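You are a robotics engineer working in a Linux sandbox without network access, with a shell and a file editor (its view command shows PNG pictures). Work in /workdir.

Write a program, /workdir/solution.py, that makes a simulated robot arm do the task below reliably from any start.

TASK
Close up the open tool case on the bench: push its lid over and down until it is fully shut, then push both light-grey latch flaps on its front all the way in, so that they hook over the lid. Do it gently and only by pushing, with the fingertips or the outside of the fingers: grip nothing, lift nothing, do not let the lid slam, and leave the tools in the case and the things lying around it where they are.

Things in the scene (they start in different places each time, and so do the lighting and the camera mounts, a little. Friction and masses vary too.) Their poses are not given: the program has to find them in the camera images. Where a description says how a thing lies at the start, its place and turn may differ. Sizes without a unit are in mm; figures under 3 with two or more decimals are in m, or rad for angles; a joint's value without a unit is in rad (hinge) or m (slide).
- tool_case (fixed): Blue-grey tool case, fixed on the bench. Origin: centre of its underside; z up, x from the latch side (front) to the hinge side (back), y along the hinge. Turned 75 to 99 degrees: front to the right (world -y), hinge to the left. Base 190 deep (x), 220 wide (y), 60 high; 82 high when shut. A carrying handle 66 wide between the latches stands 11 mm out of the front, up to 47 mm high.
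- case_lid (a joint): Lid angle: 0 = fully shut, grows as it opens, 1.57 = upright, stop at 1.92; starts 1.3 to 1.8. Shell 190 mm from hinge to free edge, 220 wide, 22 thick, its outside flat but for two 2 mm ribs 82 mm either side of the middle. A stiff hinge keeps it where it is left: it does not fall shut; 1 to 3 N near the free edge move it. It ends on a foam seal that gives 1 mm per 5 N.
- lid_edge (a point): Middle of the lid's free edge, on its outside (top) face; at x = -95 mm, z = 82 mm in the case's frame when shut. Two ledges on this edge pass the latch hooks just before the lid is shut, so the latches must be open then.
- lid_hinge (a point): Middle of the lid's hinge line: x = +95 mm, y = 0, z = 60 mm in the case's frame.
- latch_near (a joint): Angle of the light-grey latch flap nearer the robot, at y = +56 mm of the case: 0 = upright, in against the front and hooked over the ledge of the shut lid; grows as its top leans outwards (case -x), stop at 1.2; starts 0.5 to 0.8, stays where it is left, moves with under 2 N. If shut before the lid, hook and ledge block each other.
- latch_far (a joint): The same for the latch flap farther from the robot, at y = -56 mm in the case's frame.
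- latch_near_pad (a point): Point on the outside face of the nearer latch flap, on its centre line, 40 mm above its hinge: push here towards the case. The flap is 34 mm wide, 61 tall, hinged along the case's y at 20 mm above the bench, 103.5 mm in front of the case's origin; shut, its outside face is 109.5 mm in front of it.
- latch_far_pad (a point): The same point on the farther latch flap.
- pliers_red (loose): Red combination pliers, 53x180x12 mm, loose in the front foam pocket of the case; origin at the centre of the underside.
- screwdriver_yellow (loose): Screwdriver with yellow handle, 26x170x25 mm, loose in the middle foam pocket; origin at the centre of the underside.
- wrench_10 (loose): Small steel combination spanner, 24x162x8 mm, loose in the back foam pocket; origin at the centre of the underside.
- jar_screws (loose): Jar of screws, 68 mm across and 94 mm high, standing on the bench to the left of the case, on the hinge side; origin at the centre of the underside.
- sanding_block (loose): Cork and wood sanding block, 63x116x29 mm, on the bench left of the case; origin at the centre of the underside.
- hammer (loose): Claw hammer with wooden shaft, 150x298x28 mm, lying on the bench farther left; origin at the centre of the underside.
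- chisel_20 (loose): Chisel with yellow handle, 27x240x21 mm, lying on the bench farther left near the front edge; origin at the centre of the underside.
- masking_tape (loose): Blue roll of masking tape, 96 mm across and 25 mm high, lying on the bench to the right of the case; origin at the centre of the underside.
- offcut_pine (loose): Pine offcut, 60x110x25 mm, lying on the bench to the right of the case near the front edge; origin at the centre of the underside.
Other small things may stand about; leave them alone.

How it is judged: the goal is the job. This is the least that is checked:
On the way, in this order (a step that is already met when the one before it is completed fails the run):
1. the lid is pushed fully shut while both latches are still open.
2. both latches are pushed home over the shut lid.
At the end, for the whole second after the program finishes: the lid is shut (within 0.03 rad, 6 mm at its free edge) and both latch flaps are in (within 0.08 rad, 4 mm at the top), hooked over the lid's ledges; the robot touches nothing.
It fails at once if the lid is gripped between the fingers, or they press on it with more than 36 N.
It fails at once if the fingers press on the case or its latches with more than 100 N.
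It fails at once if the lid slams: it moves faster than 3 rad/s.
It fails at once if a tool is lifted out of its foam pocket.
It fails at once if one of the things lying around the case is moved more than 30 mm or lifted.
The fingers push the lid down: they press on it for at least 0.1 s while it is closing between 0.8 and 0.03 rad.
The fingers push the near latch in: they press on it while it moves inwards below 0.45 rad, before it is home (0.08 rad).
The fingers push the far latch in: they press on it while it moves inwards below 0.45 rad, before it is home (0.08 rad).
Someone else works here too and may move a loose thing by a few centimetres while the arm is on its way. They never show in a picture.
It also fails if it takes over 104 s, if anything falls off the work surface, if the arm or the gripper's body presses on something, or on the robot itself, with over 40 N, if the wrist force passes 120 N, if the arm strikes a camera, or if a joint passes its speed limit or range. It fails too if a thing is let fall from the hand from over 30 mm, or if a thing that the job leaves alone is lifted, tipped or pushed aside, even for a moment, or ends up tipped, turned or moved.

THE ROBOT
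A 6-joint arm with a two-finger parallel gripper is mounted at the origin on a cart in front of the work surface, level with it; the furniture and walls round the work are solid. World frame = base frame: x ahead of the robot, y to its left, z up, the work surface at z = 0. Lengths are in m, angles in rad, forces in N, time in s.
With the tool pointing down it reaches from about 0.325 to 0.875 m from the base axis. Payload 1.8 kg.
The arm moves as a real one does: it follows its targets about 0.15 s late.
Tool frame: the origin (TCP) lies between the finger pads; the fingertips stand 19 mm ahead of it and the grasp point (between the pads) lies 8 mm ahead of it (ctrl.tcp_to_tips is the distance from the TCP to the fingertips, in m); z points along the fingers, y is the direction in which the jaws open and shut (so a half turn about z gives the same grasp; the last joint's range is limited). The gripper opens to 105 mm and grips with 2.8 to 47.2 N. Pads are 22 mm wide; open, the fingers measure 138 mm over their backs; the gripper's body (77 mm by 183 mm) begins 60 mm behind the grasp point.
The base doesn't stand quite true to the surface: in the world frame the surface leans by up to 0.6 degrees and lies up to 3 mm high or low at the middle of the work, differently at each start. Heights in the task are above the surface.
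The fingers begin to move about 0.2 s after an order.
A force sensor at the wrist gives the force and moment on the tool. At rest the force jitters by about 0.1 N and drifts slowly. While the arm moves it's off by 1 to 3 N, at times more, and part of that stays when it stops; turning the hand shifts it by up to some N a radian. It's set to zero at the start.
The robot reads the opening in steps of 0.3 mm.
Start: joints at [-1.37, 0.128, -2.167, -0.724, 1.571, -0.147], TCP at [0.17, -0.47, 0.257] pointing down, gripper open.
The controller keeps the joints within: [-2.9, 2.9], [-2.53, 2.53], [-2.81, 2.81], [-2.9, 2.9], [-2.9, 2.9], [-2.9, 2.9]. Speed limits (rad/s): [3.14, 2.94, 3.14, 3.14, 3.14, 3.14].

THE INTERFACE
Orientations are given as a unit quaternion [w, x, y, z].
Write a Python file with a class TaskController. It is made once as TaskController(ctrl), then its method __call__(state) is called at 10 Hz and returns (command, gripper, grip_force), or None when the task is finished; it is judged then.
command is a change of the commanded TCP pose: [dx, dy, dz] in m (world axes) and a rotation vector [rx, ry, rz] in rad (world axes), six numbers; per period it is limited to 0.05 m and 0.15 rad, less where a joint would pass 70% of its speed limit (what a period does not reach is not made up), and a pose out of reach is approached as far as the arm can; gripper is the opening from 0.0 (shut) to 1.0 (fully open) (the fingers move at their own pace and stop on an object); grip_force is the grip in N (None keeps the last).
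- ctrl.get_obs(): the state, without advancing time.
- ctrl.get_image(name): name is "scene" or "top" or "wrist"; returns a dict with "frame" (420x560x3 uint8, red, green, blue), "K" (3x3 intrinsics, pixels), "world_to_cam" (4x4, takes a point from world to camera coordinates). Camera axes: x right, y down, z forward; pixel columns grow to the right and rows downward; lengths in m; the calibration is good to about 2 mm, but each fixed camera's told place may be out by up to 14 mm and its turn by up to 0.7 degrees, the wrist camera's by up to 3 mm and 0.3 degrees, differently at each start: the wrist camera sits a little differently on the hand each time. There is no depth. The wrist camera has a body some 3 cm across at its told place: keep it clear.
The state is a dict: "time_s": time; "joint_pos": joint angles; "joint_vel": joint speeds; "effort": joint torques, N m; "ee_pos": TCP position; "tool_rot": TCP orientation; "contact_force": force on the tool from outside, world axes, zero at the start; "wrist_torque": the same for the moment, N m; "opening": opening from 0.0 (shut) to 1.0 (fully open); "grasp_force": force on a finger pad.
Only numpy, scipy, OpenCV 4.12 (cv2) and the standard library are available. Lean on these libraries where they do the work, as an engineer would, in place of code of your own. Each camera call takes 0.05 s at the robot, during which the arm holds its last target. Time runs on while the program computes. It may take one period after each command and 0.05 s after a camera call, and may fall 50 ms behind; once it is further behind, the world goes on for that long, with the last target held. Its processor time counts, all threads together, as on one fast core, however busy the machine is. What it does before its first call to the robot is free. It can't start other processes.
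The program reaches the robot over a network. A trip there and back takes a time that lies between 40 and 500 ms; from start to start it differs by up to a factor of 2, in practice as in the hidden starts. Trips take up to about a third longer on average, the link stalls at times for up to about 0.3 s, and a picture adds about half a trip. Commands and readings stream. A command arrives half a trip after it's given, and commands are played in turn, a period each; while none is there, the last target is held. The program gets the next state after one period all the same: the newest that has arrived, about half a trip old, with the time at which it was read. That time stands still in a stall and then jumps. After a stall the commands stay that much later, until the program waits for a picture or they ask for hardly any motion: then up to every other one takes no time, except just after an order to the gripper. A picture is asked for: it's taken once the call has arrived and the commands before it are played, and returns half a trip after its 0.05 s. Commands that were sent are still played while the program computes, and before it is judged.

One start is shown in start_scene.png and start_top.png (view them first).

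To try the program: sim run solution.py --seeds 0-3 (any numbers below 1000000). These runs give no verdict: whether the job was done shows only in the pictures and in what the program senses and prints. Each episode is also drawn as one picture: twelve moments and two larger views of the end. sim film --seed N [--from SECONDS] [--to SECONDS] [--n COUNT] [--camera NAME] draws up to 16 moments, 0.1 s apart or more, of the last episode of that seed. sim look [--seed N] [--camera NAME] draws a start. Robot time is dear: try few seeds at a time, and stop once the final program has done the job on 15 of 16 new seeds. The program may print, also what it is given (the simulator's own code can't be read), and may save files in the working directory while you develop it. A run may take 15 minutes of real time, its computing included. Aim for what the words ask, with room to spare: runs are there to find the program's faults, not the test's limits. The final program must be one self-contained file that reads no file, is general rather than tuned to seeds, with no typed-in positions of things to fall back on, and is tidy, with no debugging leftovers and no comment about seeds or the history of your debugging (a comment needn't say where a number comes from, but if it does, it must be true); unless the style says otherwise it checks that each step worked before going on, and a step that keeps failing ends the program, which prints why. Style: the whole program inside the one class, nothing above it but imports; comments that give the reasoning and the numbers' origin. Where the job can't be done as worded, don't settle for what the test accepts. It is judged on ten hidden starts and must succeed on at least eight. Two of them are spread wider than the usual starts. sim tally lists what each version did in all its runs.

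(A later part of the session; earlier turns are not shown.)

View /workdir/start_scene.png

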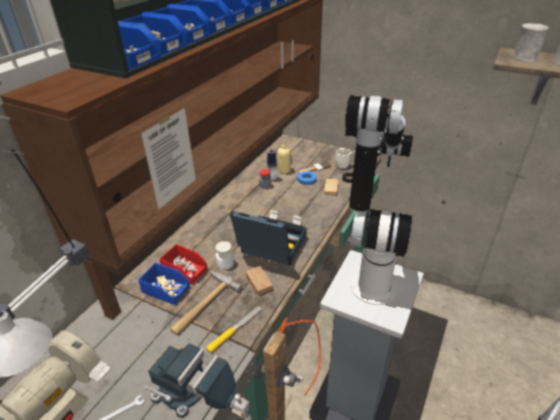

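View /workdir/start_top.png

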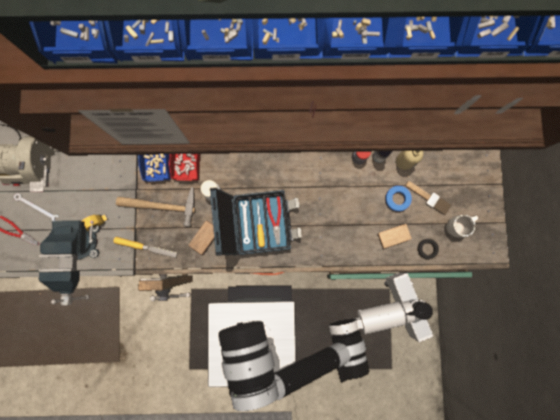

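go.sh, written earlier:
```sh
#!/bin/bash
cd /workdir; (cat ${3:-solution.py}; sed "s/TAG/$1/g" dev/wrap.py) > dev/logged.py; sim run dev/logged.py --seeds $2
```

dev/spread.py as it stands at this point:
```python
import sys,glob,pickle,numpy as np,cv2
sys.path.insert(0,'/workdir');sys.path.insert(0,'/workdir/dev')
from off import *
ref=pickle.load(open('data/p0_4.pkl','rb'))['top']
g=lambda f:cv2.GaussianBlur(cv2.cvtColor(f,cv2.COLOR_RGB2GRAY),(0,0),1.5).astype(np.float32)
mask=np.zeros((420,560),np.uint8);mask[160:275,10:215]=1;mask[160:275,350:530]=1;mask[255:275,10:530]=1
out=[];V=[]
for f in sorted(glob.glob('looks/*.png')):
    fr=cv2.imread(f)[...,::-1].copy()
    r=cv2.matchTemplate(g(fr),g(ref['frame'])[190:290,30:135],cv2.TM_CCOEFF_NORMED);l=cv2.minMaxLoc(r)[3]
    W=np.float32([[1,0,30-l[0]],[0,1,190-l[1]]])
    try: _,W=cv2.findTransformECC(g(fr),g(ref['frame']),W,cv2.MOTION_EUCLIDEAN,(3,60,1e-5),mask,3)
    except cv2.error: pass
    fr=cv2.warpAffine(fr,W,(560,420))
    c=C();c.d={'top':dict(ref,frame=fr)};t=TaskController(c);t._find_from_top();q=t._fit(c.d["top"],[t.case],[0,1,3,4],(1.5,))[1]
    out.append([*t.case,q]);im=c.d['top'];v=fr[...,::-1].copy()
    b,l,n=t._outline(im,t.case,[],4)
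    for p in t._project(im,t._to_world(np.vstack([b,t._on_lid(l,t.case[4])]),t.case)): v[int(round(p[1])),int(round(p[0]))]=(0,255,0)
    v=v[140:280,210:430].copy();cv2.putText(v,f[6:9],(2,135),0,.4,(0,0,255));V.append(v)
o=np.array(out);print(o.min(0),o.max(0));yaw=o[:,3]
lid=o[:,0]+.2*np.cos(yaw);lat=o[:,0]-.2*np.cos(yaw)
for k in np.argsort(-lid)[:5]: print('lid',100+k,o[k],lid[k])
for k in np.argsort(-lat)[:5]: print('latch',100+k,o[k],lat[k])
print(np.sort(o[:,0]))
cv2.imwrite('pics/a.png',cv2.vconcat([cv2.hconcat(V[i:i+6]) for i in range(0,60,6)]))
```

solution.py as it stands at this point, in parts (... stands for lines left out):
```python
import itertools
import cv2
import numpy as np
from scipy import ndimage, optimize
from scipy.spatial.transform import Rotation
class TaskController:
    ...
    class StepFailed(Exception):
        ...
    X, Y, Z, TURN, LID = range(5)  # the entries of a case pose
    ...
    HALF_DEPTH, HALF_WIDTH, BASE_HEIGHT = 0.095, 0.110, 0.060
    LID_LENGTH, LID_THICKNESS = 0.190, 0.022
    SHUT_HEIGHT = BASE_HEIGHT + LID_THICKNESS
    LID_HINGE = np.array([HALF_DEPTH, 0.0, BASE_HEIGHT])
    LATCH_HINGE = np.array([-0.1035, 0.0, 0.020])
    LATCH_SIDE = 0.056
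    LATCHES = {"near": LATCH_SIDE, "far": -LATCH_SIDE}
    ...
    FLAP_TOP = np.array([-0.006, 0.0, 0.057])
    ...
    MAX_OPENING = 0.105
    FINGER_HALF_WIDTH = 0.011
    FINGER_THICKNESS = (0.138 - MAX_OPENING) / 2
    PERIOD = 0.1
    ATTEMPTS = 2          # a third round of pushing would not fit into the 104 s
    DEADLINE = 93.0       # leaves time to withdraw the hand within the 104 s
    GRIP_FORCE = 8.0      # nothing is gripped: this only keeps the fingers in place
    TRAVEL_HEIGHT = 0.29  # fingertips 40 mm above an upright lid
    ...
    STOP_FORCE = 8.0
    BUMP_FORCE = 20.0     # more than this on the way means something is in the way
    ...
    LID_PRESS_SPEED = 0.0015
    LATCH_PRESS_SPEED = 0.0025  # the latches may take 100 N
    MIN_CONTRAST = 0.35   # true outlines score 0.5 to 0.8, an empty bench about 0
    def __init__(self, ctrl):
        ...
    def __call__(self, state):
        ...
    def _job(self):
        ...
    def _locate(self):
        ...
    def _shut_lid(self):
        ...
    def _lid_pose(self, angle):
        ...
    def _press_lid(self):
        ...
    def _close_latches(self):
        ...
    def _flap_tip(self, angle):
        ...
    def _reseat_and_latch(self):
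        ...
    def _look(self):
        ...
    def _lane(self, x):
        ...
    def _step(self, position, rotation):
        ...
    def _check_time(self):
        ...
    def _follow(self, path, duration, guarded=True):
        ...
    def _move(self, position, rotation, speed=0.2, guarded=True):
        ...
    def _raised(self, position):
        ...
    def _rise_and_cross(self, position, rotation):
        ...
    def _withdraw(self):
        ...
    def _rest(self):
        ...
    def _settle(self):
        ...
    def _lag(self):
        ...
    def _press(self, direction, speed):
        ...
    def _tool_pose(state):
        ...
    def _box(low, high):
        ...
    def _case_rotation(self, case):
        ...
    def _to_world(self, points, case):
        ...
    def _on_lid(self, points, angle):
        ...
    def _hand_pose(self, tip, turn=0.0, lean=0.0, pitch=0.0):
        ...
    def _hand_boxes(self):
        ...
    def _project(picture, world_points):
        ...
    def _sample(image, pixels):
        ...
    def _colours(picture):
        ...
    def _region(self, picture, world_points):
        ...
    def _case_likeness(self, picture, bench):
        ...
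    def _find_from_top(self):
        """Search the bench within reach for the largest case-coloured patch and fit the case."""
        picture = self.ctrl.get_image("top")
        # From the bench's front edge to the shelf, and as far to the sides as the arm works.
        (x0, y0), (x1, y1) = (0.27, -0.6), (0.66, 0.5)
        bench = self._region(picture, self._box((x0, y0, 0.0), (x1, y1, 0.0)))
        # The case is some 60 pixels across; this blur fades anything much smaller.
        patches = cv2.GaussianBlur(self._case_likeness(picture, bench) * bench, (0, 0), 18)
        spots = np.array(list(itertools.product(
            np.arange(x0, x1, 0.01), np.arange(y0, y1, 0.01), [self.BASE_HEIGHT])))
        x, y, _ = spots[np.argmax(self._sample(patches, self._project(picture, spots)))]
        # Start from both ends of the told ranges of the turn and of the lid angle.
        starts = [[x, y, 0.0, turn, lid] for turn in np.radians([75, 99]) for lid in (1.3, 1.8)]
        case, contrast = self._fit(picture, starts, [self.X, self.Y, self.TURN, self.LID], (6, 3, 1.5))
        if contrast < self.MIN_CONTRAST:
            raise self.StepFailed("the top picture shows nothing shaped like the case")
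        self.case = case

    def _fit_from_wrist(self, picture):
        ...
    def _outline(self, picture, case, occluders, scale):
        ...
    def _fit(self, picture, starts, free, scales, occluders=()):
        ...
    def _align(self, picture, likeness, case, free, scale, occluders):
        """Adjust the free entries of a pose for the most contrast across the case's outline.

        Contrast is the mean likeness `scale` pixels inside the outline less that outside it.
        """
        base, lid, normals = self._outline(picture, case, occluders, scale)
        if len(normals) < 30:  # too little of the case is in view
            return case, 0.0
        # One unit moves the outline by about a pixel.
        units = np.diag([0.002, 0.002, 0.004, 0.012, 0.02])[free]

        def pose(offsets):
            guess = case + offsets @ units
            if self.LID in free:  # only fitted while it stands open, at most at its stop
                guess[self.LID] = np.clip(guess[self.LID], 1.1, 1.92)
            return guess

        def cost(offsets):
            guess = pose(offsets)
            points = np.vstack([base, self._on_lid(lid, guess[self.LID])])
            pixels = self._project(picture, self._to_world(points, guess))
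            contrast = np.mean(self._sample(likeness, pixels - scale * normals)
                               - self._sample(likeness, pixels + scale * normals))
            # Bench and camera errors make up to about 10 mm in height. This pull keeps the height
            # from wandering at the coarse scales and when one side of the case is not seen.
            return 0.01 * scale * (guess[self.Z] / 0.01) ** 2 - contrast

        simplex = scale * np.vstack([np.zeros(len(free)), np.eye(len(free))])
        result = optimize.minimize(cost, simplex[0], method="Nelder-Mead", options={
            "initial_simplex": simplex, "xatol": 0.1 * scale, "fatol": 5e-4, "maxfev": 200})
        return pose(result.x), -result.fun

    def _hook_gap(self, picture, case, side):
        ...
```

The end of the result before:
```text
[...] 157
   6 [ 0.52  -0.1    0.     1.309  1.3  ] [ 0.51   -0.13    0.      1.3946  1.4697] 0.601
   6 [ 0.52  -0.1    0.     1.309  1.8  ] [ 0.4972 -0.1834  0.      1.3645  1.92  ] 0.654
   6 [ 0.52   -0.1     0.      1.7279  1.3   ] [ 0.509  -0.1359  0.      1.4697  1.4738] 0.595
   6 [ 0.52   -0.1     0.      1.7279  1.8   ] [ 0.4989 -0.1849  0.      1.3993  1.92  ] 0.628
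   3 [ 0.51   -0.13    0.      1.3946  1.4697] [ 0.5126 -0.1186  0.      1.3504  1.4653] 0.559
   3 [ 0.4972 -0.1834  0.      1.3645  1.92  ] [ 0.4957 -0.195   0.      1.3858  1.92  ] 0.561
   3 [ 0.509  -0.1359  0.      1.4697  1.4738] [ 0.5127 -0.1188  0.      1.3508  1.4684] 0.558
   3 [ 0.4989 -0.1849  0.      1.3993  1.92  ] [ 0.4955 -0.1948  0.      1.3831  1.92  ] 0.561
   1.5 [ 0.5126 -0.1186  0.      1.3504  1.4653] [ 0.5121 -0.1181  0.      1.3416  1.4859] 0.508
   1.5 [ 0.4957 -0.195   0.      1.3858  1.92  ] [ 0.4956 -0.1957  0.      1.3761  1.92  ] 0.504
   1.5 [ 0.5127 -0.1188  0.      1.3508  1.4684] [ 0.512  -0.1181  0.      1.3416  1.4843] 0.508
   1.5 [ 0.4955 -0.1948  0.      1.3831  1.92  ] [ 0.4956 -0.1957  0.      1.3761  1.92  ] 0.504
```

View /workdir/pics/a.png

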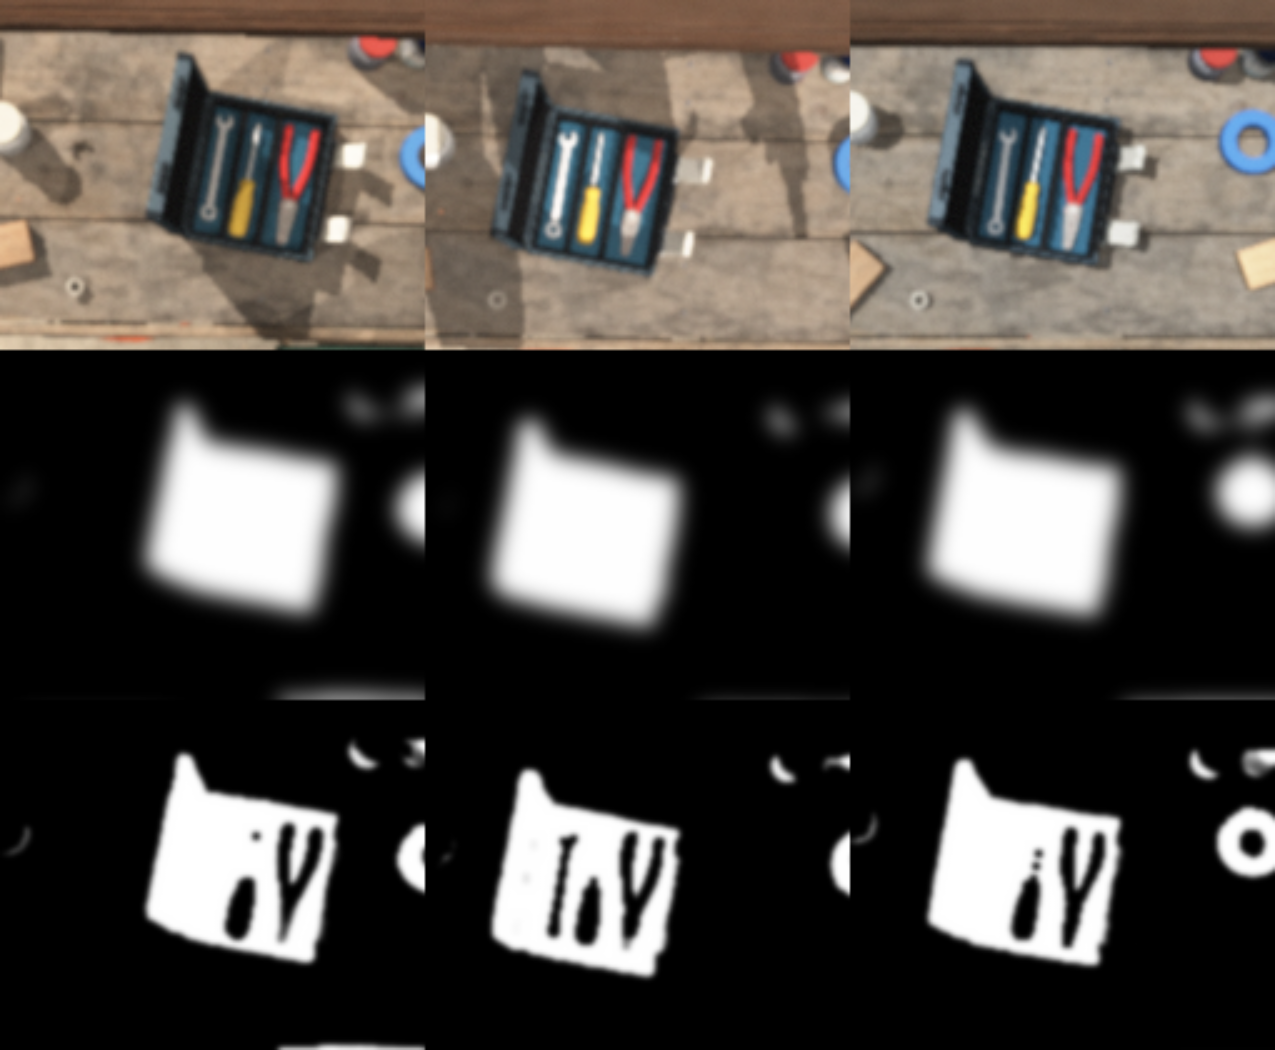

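```bash
cd /workdir; python3 - <<'E'
s=open('solution.py').read()
def rep(a,b,n=1):
    global s
    assert s.count(a)==n,(a,s.count(a))
    s=s.replace(a,b)
i=s.index("        def pose(offsets):");j=s.index("        def cost(offsets):");s=s[:i]+s[j:]
rep("guess = pose(offsets)","guess = case + offsets @ units")
rep("        return pose(result.x), -result.fun\n","        return case + result.x @ units, -result.fun\n")
i=s.index("        # Start from both ends");j=s.index("        if contrast < self.MIN_CONTRAST:",i)
s=s[:i]+"""        # Start from the middle of the told turns and from across the told lid angles. The coarse
        # scale comes twice because the outline changes its shape as the lid angle settles.
        starts = [[x, y, 0.0, np.radians(87), lid] for lid in np.linspace(1.3, 1.8, 5)]
        free = [self.X, self.Y, self.TURN, self.LID]
        case, contrast = self._fit(picture, starts, free, (6, 6, 3, 1.5))
"""+s[j:]
open('solution.py','w').write(s)
E
sed -i 's/^print(np.sort(o\[:,0\]))/print(np.sort(o[:,5]).round(2),np.argsort(o[:,5])[:4]+100)/' dev/spread.py; python3 dev/spread.py | sed -n '1p;12,$p'
```

```text
[ 0.3957 -0.3271  0.      1.3189  1.3278  0.4508] [ 0.5407 -0.0272  0.      1.7194  1.8234  0.7617]
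[0.45 0.53 0.54 0.55 0.56 0.59 0.59 0.6  0.65 0.65 0.65 0.66 0.66 0.66 0.67 0.67 0.68 0.68 0.69 0.69 0.69 0.69 0.69 0.69 0.7  0.7  0.7  0.7  0.71 0.71 0.71 0.71 0.71 0.72 0.72 0.72 0.72 0.72 0.72
 0.72 0.72 0.73 0.73 0.73 0.73 0.73 0.73 0.73 0.73 0.73 0.74 0.74 0.74 0.74 0.74 0.74 0.75 0.75 0.76 0.76] [138 125 122 135]
```

```bash
cd /workdir; sed -i 's/(6, 6, 3, 1.5))/(6, 6, 3))/' solution.py; sed -i 's/\[0,1,3,4\],(1.5,))/[0,1,3,4],(3,))/' dev/spread.py; python3 dev/spread.py | sed -n '1p;12,$p'; dev/go.sh d 103,157
```

View /workdir/pics/a.png

```bash
cd /workdir; cat solution.py; awk 'length>100{print FILENAME": "FNR}' solution.py
```

```text
[ 0.3956 -0.3271  0.      1.3162  1.3186  0.5875] [ 0.5407 -0.0272  0.      1.7151  1.816   0.7977]
[0.59 0.67 0.68 0.68 0.68 0.69 0.71 0.72 0.73 0.74 0.75 0.76 0.76 0.76 0.76 0.76 0.77 0.77 0.77 0.77 0.77 0.77 0.77 0.77 0.77 0.78 0.78 0.78 0.78 0.78 0.78 0.78 0.78 0.78 0.78 0.78 0.78 0.79 0.79
 0.79 0.79 0.79 0.79 0.79 0.79 0.79 0.79 0.79 0.79 0.79 0.79 0.79 0.8  0.8  0.8  0.8  0.8  0.8  0.8  0.8 ] [138 125 122 100]
seed 103: ran (52.59 s, 0.45 s of it while the program computed)
  peaks (forces smoothed over 0.04 s; joint_speed as a share of its limit): {'wrist_N': 16.83, 'joint_speed': 0.28}
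  printed:
    fit [0.397, -0.2805, -0.0061, 1.6632, 1.4103] 0.63
    press 25.2 [-58.5, -55.1, 79.8]
    fit [0.3975, -0.2813, -0.0079, 1.6559, 0.0] 0.56
    press 40.1 [-128.3, -0.0, 61.8]
    press 46.2 [-127.6, 0.1, 61.8]
    fit [0.3976, -0.2815, -0.0077, 1.6557, 0.0] 0.55
    gap 3.0
    gap 2.5
    The lid is shut and both latches are in.
    log d_2815
seed 157: ran (54.05 s, 0.4 s of it while the program computed)
  peaks (forces smoothed over 0.04 s; joint_speed as a share of its limit): {'wrist_N': 13.2, 'joint_speed': 0.34}
  printed:
    fit [0.51, -0.1704, -0.0041, 1.3937, 1.7661] 0.79
    press 24.1 [-58.4, 54.8, 82.2]
    fit [0.5096, -0.171, -0.0048, 1.3948, 0.0] 0.79
    press 40.4 [-124.1, -0.0, 61.8]
    press 47.9 [-124.0, -0.0, 61.8]
    fit [0.5095, -0.171, -0.0042, 1.3945, 0.0] 0.75
    gap 2.0
    gap 2.0
    The lid is shut and both latches are in.
    log d_1710
seed 103 drawn, picture: /workdir/pics/film_22_103.png
seed 157 drawn, picture: /workdir/pics/film_22_157.png
2 run
```

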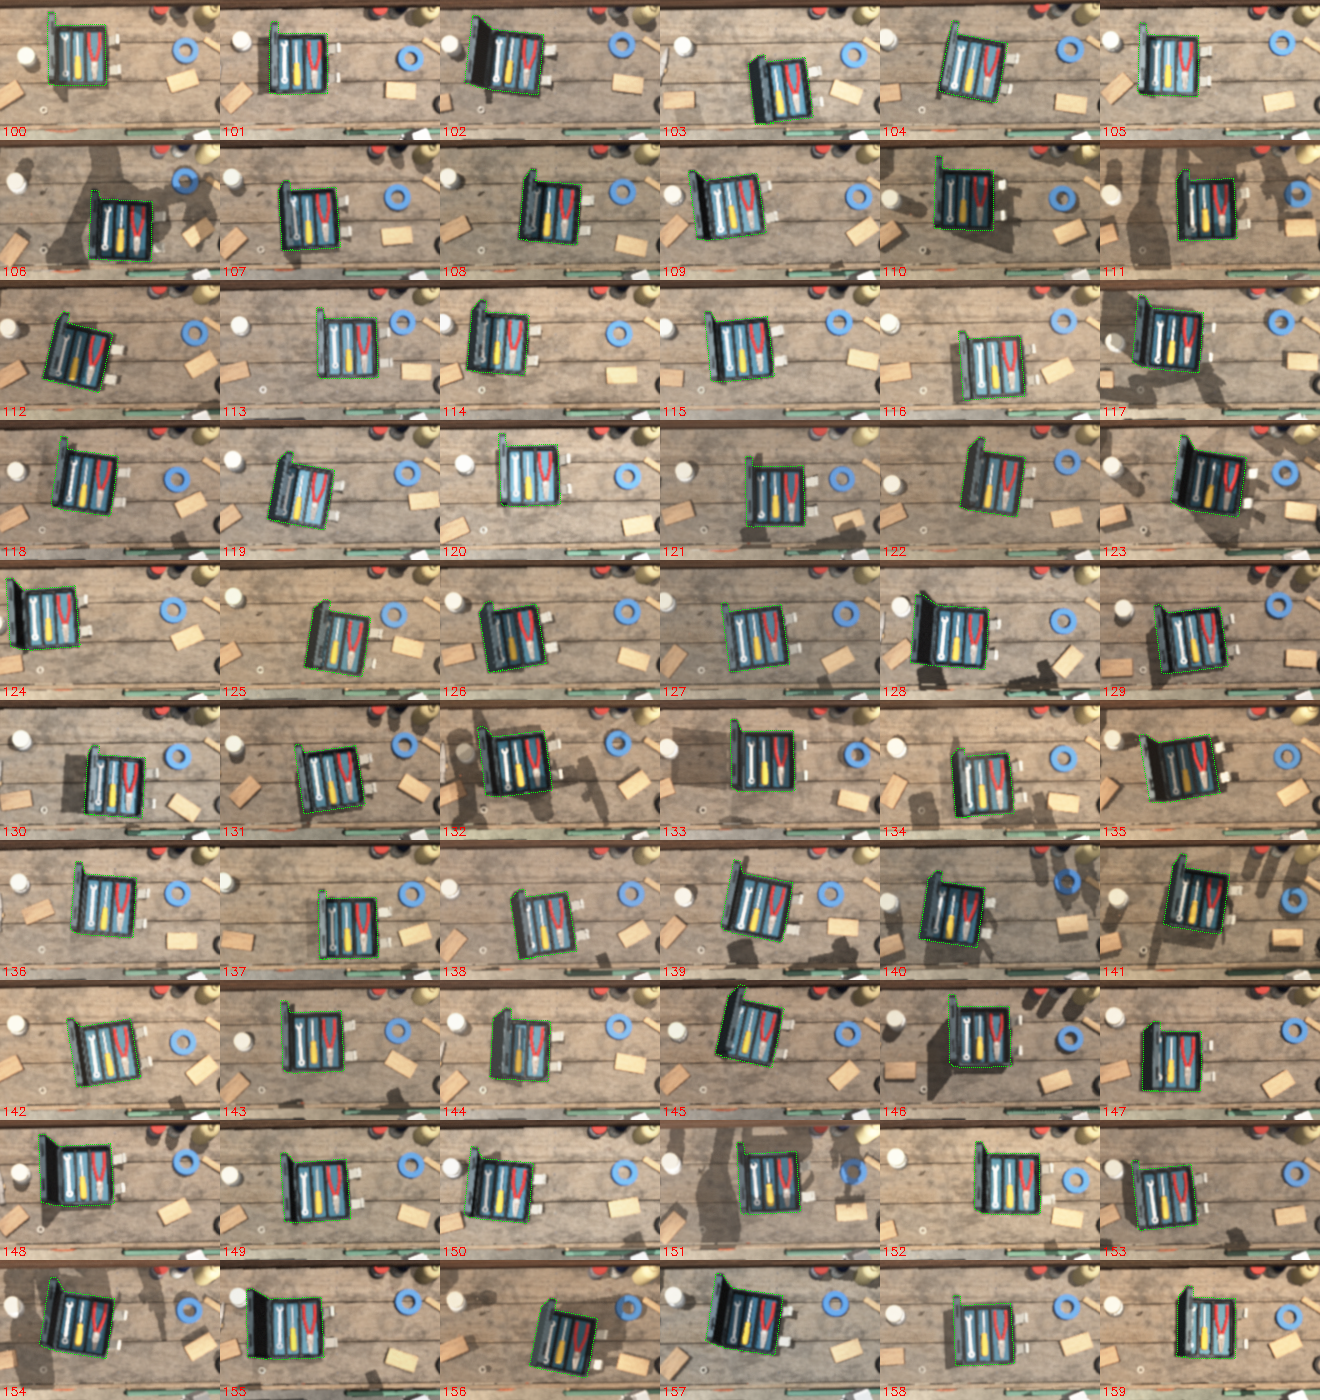

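```text
import itertools

import cv2
import numpy as np
from scipy import ndimage, optimize
from scipy.spatial.transform import Rotation


class TaskController:
    """Shuts the tool case and its two latches, by pushing only.

    1. Fit the outline of the case in the top picture, then again in a wrist picture.
    2. Sweep a fingertip along the arc of the lid and press the lid onto its seal.
    3. Push both flaps in with the sides of the open fingers and press each one home.
    Steps 2 and 3 end on a measured force and are then checked in a new wrist picture.

    The steps are generators that yield one command per period. Units are m, rad, N and s.
    Points are in the frame of the case unless they are called world points.
    """

    class StepFailed(Exception):
        """A step did not work; the message says why."""

    X, Y, Z, TURN, LID = range(5)  # the entries of a case pose

    # Sizes of the case, from the task description.
    HALF_DEPTH, HALF_WIDTH, BASE_HEIGHT = 0.095, 0.110, 0.060
    LID_LENGTH, LID_THICKNESS = 0.190, 0.022
    SHUT_HEIGHT = BASE_HEIGHT + LID_THICKNESS
    LID_HINGE = np.array([HALF_DEPTH, 0.0, BASE_HEIGHT])
    LATCH_HINGE = np.array([-0.1035, 0.0, 0.020])
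    LATCH_SIDE = 0.056
    LATCHES = {"near": LATCH_SIDE, "far": -LATCH_SIDE}
    # Top outer edge of a flap, from its hinge. The face is 109.5 - 103.5 mm out; the wrist
    # pictures show about 4 of the flap's 61 mm below the hinge.
    FLAP_TOP = np.array([-0.006, 0.0, 0.057])

    # Sizes of the hand, from the robot's description.
    MAX_OPENING = 0.105
    FINGER_HALF_WIDTH = 0.011
    FINGER_THICKNESS = (0.138 - MAX_OPENING) / 2

    PERIOD = 0.1
    ATTEMPTS = 2          # a third round of pushing would not fit into the 104 s
    DEADLINE = 93.0       # leaves time to withdraw the hand within the 104 s
    GRIP_FORCE = 8.0      # nothing is gripped: this only keeps the fingers in place
    TRAVEL_HEIGHT = 0.29  # fingertips 40 mm above an upright lid
    # Lid and flaps move with at most 3 N and the sensor errs by about 3 N, so 8 N is a stop.
    STOP_FORCE = 8.0
    BUMP_FORCE = 20.0     # more than this on the way means something is in the way
    # On the seal the force grows by up to 10 N per commanded mm (measured), and the slowest link
    # has some 1.2 s of commands under way. So 1.5 mm/s ends at 26 N at worst, of 36 N allowed.
    LID_PRESS_SPEED = 0.0015
    LATCH_PRESS_SPEED = 0.0025  # the latches may take 100 N
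    MIN_CONTRAST = 0.35   # true outlines score 0.5 to 0.8, an empty bench about 0

    def __init__(self, ctrl):
        self.ctrl = ctrl
        self.job = self._job()
        self.state = None
        self.fresh = True                     # False while the link stalls
        self.position = self.rotation = None  # commanded TCP pose, in the world
        self.move_start = None                # pose at which the latest move began
        self.gripper = 1.0
        self.case = None                      # world x, y, z of its origin, turn, lid angle

    def __call__(self, state):
        if self.state is None:
            self.position, self.rotation = self.move_start = self._tool_pose(state)
        else:
            self.fresh = state["time_s"] > self.state["time_s"]
        self.state = state
        command = next(self.job, None)
        return None if command is None else (command, self.gripper, self.GRIP_FORCE)

    # ---------------------------------------------------------------- the job

    def _job(self):
        steps = (("Finding the case", self._locate, self._locate),
                 ("Shutting the lid", self._shut_lid, self._shut_lid),
                 ("Closing the latches", self._close_latches, self._reseat_and_latch))
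        for name, first_try, retry in steps:
            for attempt in range(self.ATTEMPTS):
                try:
                    yield from (retry if attempt else first_try)()
                    break
                except self.StepFailed as reason:
                    print(f"{name} failed: {reason}.")
                    yield from self._withdraw()
            else:
                print(f"Giving up after {self.ATTEMPTS} attempts; the job could not be finished.")
                return
        print("The lid is shut and both latches are in.")

    def _locate(self):
        """The top camera can be 3 cm out, so it only tells the wrist camera where to look."""
        self._find_from_top()
        yield from self._look()

    def _shut_lid(self):
        """Come down behind the lid, push it over along its arc and press it shut."""
        self.gripper = 0.0
        # The sweep starts behind the lid's stop (1.92 rad), so it suits any lid angle. It ends
        # 8 mm above the shut lid, as the bench may lie some 5 mm higher than is known so far.
        first, last = 2.1, 0.05
        yield from self._rise_and_cross(*self._lid_pose(first))
        yield from self._move(*self._lid_pose(first), speed=0.08)
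        # At most 0.44 rad/s, far below the 3 rad/s of a slam.
        yield from self._follow(lambda u: self._lid_pose(first + u * (last - first)), 7.0)
        yield from self._press_lid()
        yield from self._look()

    def _lid_pose(self, angle):
        """Pose in which the front of the fingertips touches the lid at this angle."""
        # Push 25 mm from the free edge: good leverage, with room for the error of the fit.
        tip = self._on_lid([-0.165, self._lane(0.2), self.LID_THICKNESS], angle)
        tip[0] += self.FINGER_HALF_WIDTH
        if angle > np.pi / 2:
            tip[2] = max(tip[2], 0.212)  # keeps the gripper's body above the lid's edge
        # A slight turn and lean let one finger do all the pushing, so that the lid is never in
        # contact with both. The lean is towards the robot; near the shelf it grows, which takes
        # the far end of the gripper's body another 17 mm away from it.
        lean = np.interp(self._to_world(tip, self.case)[0], [0.47, 0.52], [0.1, 0.3])
        tip[2] += self.FINGER_THICKNESS * np.sin(lean)  # the lower finger's corner hangs this low
        return self._hand_pose(tip, turn=0.1, lean=lean)

    def _press_lid(self):
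        """Press the lid onto its seal and check that it stopped at the height of the shut case."""
        tip = yield from self._press(np.array([0.0, 0.0, -1.0]), self.LID_PRESS_SPEED)
        corner = abs(self.rotation.apply([0.0, self.FINGER_THICKNESS, 0.0])[2])
        # The stop is felt with the seal squeezed by about 1 mm (5 N per mm).
        excess = tip[2] - corner + 0.001 - self.SHUT_HEIGHT
        # The bench is within 3 mm and 0.6 degrees of its nominal place: some 6 mm in all.
        if abs(excess) > 0.008:
            raise self.StepFailed(f"the lid stopped {1000 * excess:+.0f} mm from its shut height")
        self.case[self.Z] += excess
        self.case[self.LID] = 0.0
        yield from self._move(self.position + [0.0, 0.0, 0.03], self.rotation, guarded=False)

    def _close_latches(self):
        """Push both flaps in at once, one with each finger, then press each of them home.

        With the fingers as far apart as the latches, the hand stays in front of the middle of
        the case and its wide body keeps clear of the cans at the back of the bench.
        """
        self.gripper = (2 * self.LATCH_SIDE - self.FINGER_THICKNESS) / self.MAX_OPENING
        first, last = 0.9, 0.3
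        # 20 mm further out than a flap at 0.9 rad is beyond a flap at its stop.
        outside = self._flap_tip(first) - [0.02, 0.0, 0.0]
        yield from self._move(*self._hand_pose([outside[0], 0.0, 0.12]))
        yield from self._move(*self._hand_pose(outside), speed=0.08)
        yield from self._move(*self._hand_pose(self._flap_tip(first)), speed=0.04)
        yield from self._follow(
            lambda u: self._hand_pose(self._flap_tip(first + u * (last - first))), 2.5)

        # Turning the hand puts one finger 8 mm ahead of the other, so that each flap meets its
        # own stop whatever the small error in the turn of the case.
        turn = 0.07
        home = (self.LATCH_HINGE[0] + self.FLAP_TOP[0] - self.FINGER_HALF_WIDTH
                - turn * self.LATCH_SIDE)
        height = self._flap_tip(last)[2]
        inwards = self._case_rotation(self.case).apply([1.0, 0.0, 0.0])
        for name, side in self.LATCHES.items():
            lead = -np.sign(side) * turn
            yield from self._move(*self._hand_pose([home - 0.008, 0.0, height], lead), speed=0.03)
            tip = yield from self._press(inwards, self.LATCH_PRESS_SPEED)
            # The wrist camera places the case to about 5 mm; the picture below is the fine check.
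            if abs(tip[0] - home) > 0.007:
                raise self.StepFailed(
                    f"the {name} latch stopped {1000 * (home - tip[0]):+.0f} mm from home")
            # Friction in the joints can swallow a 6 mm retreat, so back off well beyond that.
            clear = self._hand_pose([home - 0.02, 0.0, height], lead)
            yield from self._move(*clear, speed=0.05, guarded=False)
        yield from self._move(*self._hand_pose([home - 0.02, 0.0, 0.12]))

        picture, seen = yield from self._look()
        for name, side in self.LATCHES.items():
            # A hook that is home shows a gap of about 2.5 mm; 3 mm more is 0.05 rad.
            gap = self._hook_gap(picture, seen, side)
            if gap > 0.0055:
                raise self.StepFailed(f"the {name} hook is {1000 * gap:.0f} mm from the lid")

    def _flap_tip(self, angle):
        """Fingertip position at which the side of a finger touches the top of a flap.

        A level push would let the flap's top slide up the finger, and that friction can jam a
        flap that leans out by 0.8 rad. So the fingers rise with the flap, and a little faster.
        At their lowest (35 mm) they still clear the 25 mm things that lie in front of the case.
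        """
        top = self.LATCH_HINGE + Rotation.from_rotvec([0.0, -angle, 0.0]).apply(self.FLAP_TOP)
        overlap = np.interp(angle, [0.3, 0.9], [0.012, 0.016])
        return top - [self.FINGER_HALF_WIDTH, 0.0, overlap]

    def _reseat_and_latch(self):
        """A lid that stands proud blocks the hooks, so press it down again before a new try."""
        self.gripper = 0.0
        above = self._lid_pose(0.03)  # 5 mm above the lid, whose height is known by now
        yield from self._rise_and_cross(*above)
        yield from self._move(*above)
        yield from self._press_lid()
        yield from self._close_latches()

    def _look(self):
        """Refit the case in a wrist picture; return the picture and the pose that fits it."""
        self.gripper = 1.0
        # From these two views the camera sees the whole base and the front of the hooks. The
        # second is for when glare or a shadow spoils the first.
        for x, pitch in ((-0.07, 0.15), (-0.11, 0.3)):
            # Never beyond the middle, from where the near edge is seen against the dark cart.
            tip = [x, max(self._lane(x), 0.0), self.TRAVEL_HEIGHT]
            yield from self._move(*self._hand_pose(tip, pitch=pitch))
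            yield from self._settle()
            picture = self.ctrl.get_image("wrist")
            seen, contrast = self._fit_from_wrist(picture)
            if contrast >= self.MIN_CONTRAST:
                # The fitted height only takes up the camera's errors; the true one is felt.
                measured = [self.X, self.Y, self.TURN]
                self.case[measured] = seen[measured]
                return picture, seen
        raise self.StepFailed("the wrist pictures do not show the case as expected")

    def _lane(self, x):
        """Sideways place for the hand above this x of the case, inside the lid's ribs.

        A shelf overhangs the bench from world x = 0.64 (triangulated from the fixed cameras) and
        the arm cannot come nearer than 0.325, so the hand keeps as close to 0.44 as it can.
        """
        return float(np.clip(self._to_world([x, 0.0, 0.0], self.case)[0] - 0.44, -0.055, 0.055))

    # ---------------------------------------------------------------- motion

    def _step(self, position, rotation):
        """The command that takes the commanded pose to this one."""
        command = np.r_[position - self.position, (rotation * self.rotation.inv()).as_rotvec()]
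        self.position, self.rotation = position, rotation
        return command

    def _check_time(self):
        if self.state["time_s"] > self.DEADLINE:
            raise self.StepFailed("time is running out")

    def _follow(self, path, duration, guarded=True):
        """Run along path(0..1), starting and ending smoothly (peak speed 1.5 times the mean)."""
        self.move_start = self.position, self.rotation
        steps = int(np.ceil(duration / self.PERIOD))
        for u in np.arange(1, steps + 1) / steps:
            if guarded:
                self._check_time()
                force = np.linalg.norm(self.state["contact_force"])
                if force > self.BUMP_FORCE:
                    raise self.StepFailed(f"the hand met {force:.0f} N on its way")
            yield self._step(*path(u * u * (3 - 2 * u)))

    def _move(self, position, rotation, speed=0.2, guarded=True):
        """Go straight to a world pose, at most at this speed and 0.6 rad/s."""
        start, start_rotation = self.position, self.rotation
        shift, turn = position - start, (rotation * start_rotation.inv()).as_rotvec()
        duration = 1.5 * max(np.linalg.norm(shift) / speed, np.linalg.norm(turn) / 0.6, 0.4)
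        yield from self._follow(
            lambda u: (start + u * shift, Rotation.from_rotvec(u * turn) * start_rotation),
            duration, guarded)
        if not guarded:
            # Unguarded moves back out of a contact, whose force is reported for a while longer.
            yield from self._rest()

    def _raised(self, position):
        """This world TCP position, moved to the travel height."""
        return np.r_[position[:2], self.TRAVEL_HEIGHT + self.ctrl.tcp_to_tips]

    def _rise_and_cross(self, position, rotation):
        """Go to the point at travel height above a world pose."""
        yield from self._move(self._raised(self.position), self.rotation)
        yield from self._move(self._raised(position), rotation)

    def _withdraw(self):
        """After a failure, go back to where the latest move began and lift the hand clear."""
        if np.linalg.norm(self.state["contact_force"]) > self.STOP_FORCE / 2:
            yield from self._move(*self.move_start, speed=0.1, guarded=False)
        yield from self._move(self._raised(self.position), self.rotation, guarded=False)

    def _rest(self):
        """Wait up to 3 s for two readings that show the arm still and within 4 mm of its target."""
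        calm = 0
        for _ in range(30):
            yield np.zeros(6)
            still = np.abs(self.state["joint_vel"]).max() < 0.01
            calm = calm + self.fresh if still and self._lag() < 0.004 else 0
            if calm >= 2:
                return

    def _settle(self):
        """Come to rest and check that the arm got there, give or take its joint friction."""
        yield from self._rest()
        if self._lag() > 0.01:
            raise self.StepFailed("the arm did not reach its target")

    def _lag(self):
        return np.linalg.norm(self.state["ee_pos"] - self.position)

    def _press(self, direction, speed):
        """Creep along a world direction up to a firm stop; return where the fingertips are."""
        yield from self._settle()
        self.move_start = self.position, self.rotation
        zero = np.array(self.state["contact_force"])
        while np.linalg.norm(self.state["contact_force"] - zero) < self.STOP_FORCE:
            self._check_time()
            # Every press starts within about 8 mm of where its stop should be.
            if (self.position - self.move_start[0]) @ direction > 0.02:
                raise self.StepFailed("the fingers met no stop")
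            advance = speed * self.PERIOD if self.fresh else 0.0  # never creep blind
            yield self._step(self.position + advance * direction, self.rotation)
        position, rotation = self._tool_pose(self.state)
        for _ in range(4):  # give the seal or the hook a moment to seat
            yield np.zeros(6)
        tip = position + rotation.apply([0.0, 0.0, self.ctrl.tcp_to_tips])
        return self._case_rotation(self.case).inv().apply(tip - self.case[:3])

    # ---------------------------------------------------------------- geometry

    @staticmethod
    def _tool_pose(state):
        return np.array(state["ee_pos"]), Rotation.from_quat(state["tool_rot"], scalar_first=True)

    @staticmethod
    def _box(low, high):
        return np.array(list(itertools.product(*zip(low, high))))

    def _case_rotation(self, case):
        return Rotation.from_rotvec([0.0, 0.0, case[self.TURN]])

    def _to_world(self, points, case):
        return self._case_rotation(case).apply(points) + case[:3]

    def _on_lid(self, points, angle):
        """Points given from the hinge of the shut lid, with the lid opened to this angle."""
        return Rotation.from_rotvec([0.0, angle, 0.0]).apply(points) + self.LID_HINGE

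    def _hand_pose(self, tip, turn=0.0, lean=0.0, pitch=0.0):
        """World TCP pose that puts the fingertips at this point, pointing down.

        The jaws open along the hinge and the camera is on the latch side, away from the lid.
        """
        rotation = self._case_rotation(self.case) * Rotation.from_euler(
            "ZXY", [turn, -lean, np.pi - pitch])
        to_tips = rotation.apply([0.0, 0.0, self.ctrl.tcp_to_tips])
        return self._to_world(tip, self.case) - to_tips, rotation

    def _hand_boxes(self):
        """World boxes that cover the body and the open fingers in a wrist picture."""
        position, rotation = self._tool_pose(self.state)
        boxes = (self._box((-0.04, -0.095, -0.055), (0.012, 0.095, -0.05)),
                 self._box((-0.014, 0.048, -0.05), (0.014, 0.075, 0.021)),
                 self._box((-0.014, -0.075, -0.05), (0.014, -0.048, 0.021)))
        return [rotation.apply(box) + position for box in boxes]

    # ---------------------------------------------------------------- vision

    @staticmethod
    def _project(picture, world_points):
        camera = picture["K"] @ picture["world_to_cam"][:3]
        pixels = world_points @ camera[:, :3].T + camera[:, 3]
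        return pixels[:, :2] / pixels[:, 2:]

    @staticmethod
    def _sample(image, pixels):
        return ndimage.map_coordinates(image, pixels.T[::-1], order=1, mode="nearest")

    @staticmethod
    def _colours(picture):
        """Brightness, and warmth: red less blue per brightness, which shadows hardly change."""
        frame = cv2.GaussianBlur(picture["frame"].astype(np.float32), (0, 0), 0.6)
        brightness = frame.sum(axis=2)
        return brightness, (frame[..., 0] - frame[..., 2]) / (brightness + 30.0)

    def _region(self, picture, world_points):
        """Mask of the pixels that the convex body with these corners covers."""
        mask = np.zeros(picture["frame"].shape[:2], np.uint8)
        corners = np.round(self._project(picture, world_points)).astype(np.int32)
        return cv2.fillConvexPoly(mask, cv2.convexHull(corners), 1)

    def _case_likeness(self, picture, bench):
        """1 where a pixel looks like the case and 0 where it looks like wood or a pale thing.

        Wood has a warmth of about 0.09, the black foam 0 and the shell -0.06. The limits follow
        the wood in the masked piece of bench, and so the colour of the light.
        """
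        brightness, warmth = self._colours(picture)
        wood = (bench > 0) & (warmth > 0.02)
        coloured = wood & (picture["frame"][..., 0] < 250)  # not burnt out
        if not coloured.any():
            return np.zeros_like(warmth)
        wood_warmth = np.median(warmth[coloured])
        wood_brightness = np.percentile(brightness[wood], 60)
        cool = np.clip((wood_warmth - 0.035 - warmth) / 0.04, 0.0, 1.0)
        # Flaps, the jar and burnt-out wood are cooler than wood too, but brighter and not blue.
        pale = (brightness > wood_brightness) & (warmth > wood_warmth - 0.11)
        # Unlit foam is too dark to have a reliable colour; wood in shadow is about twice as bright.
        black = brightness < 0.18 * wood_brightness
        return np.select([black, pale], [1.0, 0.0], cool).astype(np.float32)

    def _find_from_top(self):
        """Search the bench within reach for the largest case-coloured patch and fit the case."""
        picture = self.ctrl.get_image("top")
        # From the bench's front edge to the shelf, and as far to the sides as the arm works.
        (x0, y0), (x1, y1) = (0.27, -0.6), (0.66, 0.5)
        bench = self._region(picture, self._box((x0, y0, 0.0), (x1, y1, 0.0)))
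        # The case is some 60 pixels across; this blur fades anything much smaller.
        patches = cv2.GaussianBlur(self._case_likeness(picture, bench) * bench, (0, 0), 18)
        spots = np.array(list(itertools.product(
            np.arange(x0, x1, 0.01), np.arange(y0, y1, 0.01), [self.BASE_HEIGHT])))
        x, y, _ = spots[np.argmax(self._sample(patches, self._project(picture, spots)))]
        # Start from the middle of the told turns and from across the told lid angles. The coarse
        # scale comes twice because the outline changes its shape as the lid angle settles.
        starts = [[x, y, 0.0, np.radians(87), lid] for lid in np.linspace(1.3, 1.8, 5)]
        free = [self.X, self.Y, self.TURN, self.LID]
        case, contrast = self._fit(picture, starts, free, (6, 6, 3))
        if contrast < self.MIN_CONTRAST:
            raise self.StepFailed("the top picture shows nothing shaped like the case")
        self.case = case

    def _fit_from_wrist(self, picture):
        """Fit from the present estimate and from four others 2 cm around it."""
        shifts = ((0, 0), (0.02, 0), (-0.02, 0), (0, 0.02), (0, -0.02))
        starts = [self.case + [dx, dy, 0, 0, 0] for dx, dy in shifts]
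        return self._fit(picture, starts, [self.X, self.Y, self.Z, self.TURN], (8, 4, 2, 1.5),
                         self._hand_boxes())

    def _outline(self, picture, case, occluders, scale):
        """Visible outline: points on the base, points on the lid, outward normals in the picture."""
        shells = (self._box((-self.HALF_DEPTH, -self.HALF_WIDTH, 0.0),
                            (self.HALF_DEPTH, self.HALF_WIDTH, self.BASE_HEIGHT)),
                  self._box((-self.LID_LENGTH, -self.HALF_WIDTH, 0.0),
                            (0.0, self.HALF_WIDTH, self.LID_THICKNESS)))
        placed = (shells[0], self._on_lid(shells[1], case[self.LID]))
        hidden = np.zeros(picture["frame"].shape[:2], np.uint8)
        for box in occluders:
            hidden |= self._region(picture, box)
        hidden = cv2.dilate(hidden, np.ones((3, 3), np.uint8), iterations=int(scale) + 3)
        # Handle and latches break up the middle of the front edge. That matters only where the
        # scale is finer than some 4 mm; at coarser scales the fit needs the whole edge.
        distance = picture["world_to_cam"][2] @ np.r_[case[:3], 1.0]
        fine = scale * distance / picture["K"][0, 0] < 0.004
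        parts, normals = ([], []), []
        for part, shell, corners, other in zip(parts, shells, placed, placed[::-1]):
            covered = hidden | self._region(picture, self._to_world(other, case))
            pixels = self._project(picture, self._to_world(corners, case))
            hull = cv2.convexHull(pixels.astype(np.float32), returnPoints=False).ravel()
            for a, b in zip(hull, np.roll(hull, -1)):
                along = pixels[b] - pixels[a]
                length = np.linalg.norm(along)
                normal = np.array([along[1], -along[0]]) / length
                u = (np.arange(1.0, length, 2.0) / length)[:, None]  # a point every 2 pixels
                points = corners[a] + u * (corners[b] - corners[a])
                beside = self._project(picture, self._to_world(points, case)) + 2.0 * normal
                fittings = fine & (points[:, 0] < -0.09) & (np.abs(points[:, 1]) < 0.078)
                keep = (self._sample(covered, beside) == 0) & ~fittings
                part.append((shell[a] + u * (shell[b] - shell[a]))[keep])
                normals.append(np.tile(normal, (keep.sum(), 1)))
        return np.vstack(parts[0]), np.vstack(parts[1]), np.vstack(normals)

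    def _fit(self, picture, starts, free, scales, occluders=()):
        """Best pose, and its contrast, found from these starts at coarse to fine pixel scales."""
        bench = self._to_world(self._box((-0.25, -0.25, 0.0), (0.15, 0.16, 0.0)), starts[0])
        likeness = self._case_likeness(picture, self._region(picture, bench))
        fits = [(np.array(start), 0.0) for start in starts]
        for scale in scales:
            # Closing hides the tools in the case, whose edges would mislead the coarse steps.
            size = 2 * int(scale) + 1
            closed = cv2.morphologyEx(likeness, cv2.MORPH_CLOSE, np.ones((size, size), np.uint8))
            smooth = cv2.GaussianBlur(closed, (0, 0), 0.7 * scale)
            fits = [self._align(picture, smooth, case, free, scale, occluders) for case, _ in fits]
        return max(fits, key=lambda fit: fit[1])

    def _align(self, picture, likeness, case, free, scale, occluders):
        """Adjust the free entries of a pose for the most contrast across the case's outline.

        Contrast is the mean likeness `scale` pixels inside the outline less that outside it.
        """
        base, lid, normals = self._outline(picture, case, occluders, scale)
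        if len(normals) < 30:  # too little of the case is in view
            return case, 0.0
        # One unit moves the outline by about a pixel.
        units = np.diag([0.002, 0.002, 0.004, 0.012, 0.02])[free]

        def cost(offsets):
            guess = case + offsets @ units
            points = np.vstack([base, self._on_lid(lid, guess[self.LID])])
            pixels = self._project(picture, self._to_world(points, guess))
            contrast = np.mean(self._sample(likeness, pixels - scale * normals)
                               - self._sample(likeness, pixels + scale * normals))
            # Bench and camera errors make up to about 10 mm in height. This pull keeps the height
            # from wandering at the coarse scales and when one side of the case is not seen.
            return 0.01 * scale * (guess[self.Z] / 0.01) ** 2 - contrast

        simplex = scale * np.vstack([np.zeros(len(free)), np.eye(len(free))])
        result = optimize.minimize(cost, simplex[0], method="Nelder-Mead", options={
            "initial_simplex": simplex, "xatol": 0.1 * scale, "fatol": 5e-4, "maxfev": 200})
        return case + result.x @ units, -result.fun

    def _hook_gap(self, picture, case, side):
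        """Distance from the front of the shut lid out to the pale hook of one latch."""
        gaps, across = np.meshgrid(np.arange(-0.015, 0.02, 0.0005), np.linspace(-0.01, 0.01, 9))
        height = self.LATCH_HINGE[2] + self.FLAP_TOP[2]
        points = np.c_[-self.HALF_DEPTH - gaps.ravel(), side + across.ravel(),
                       np.full(gaps.size, height)]
        pixels = self._project(picture, self._to_world(points, case))
        brightness, warmth = (self._sample(image, pixels).reshape(gaps.shape)
                              for image in self._colours(picture))
        # A flap is 0.1 warmer than the lid, and the dark ledge under it only 0.03. In direct
        # light the flap burns out towards white and so loses some of that warmth.
        lid_warmth = np.median(warmth[gaps < -0.005])
        needed = np.interp(brightness, [600, 750], [0.06, 0.01])
        flap = (warmth > lid_warmth + needed) & (gaps > -0.003)
        found = flap.mean(axis=0) > 0.5
        return gaps[0, np.argmax(found)] if found.any() else gaps.max()
solution.py: 429
```

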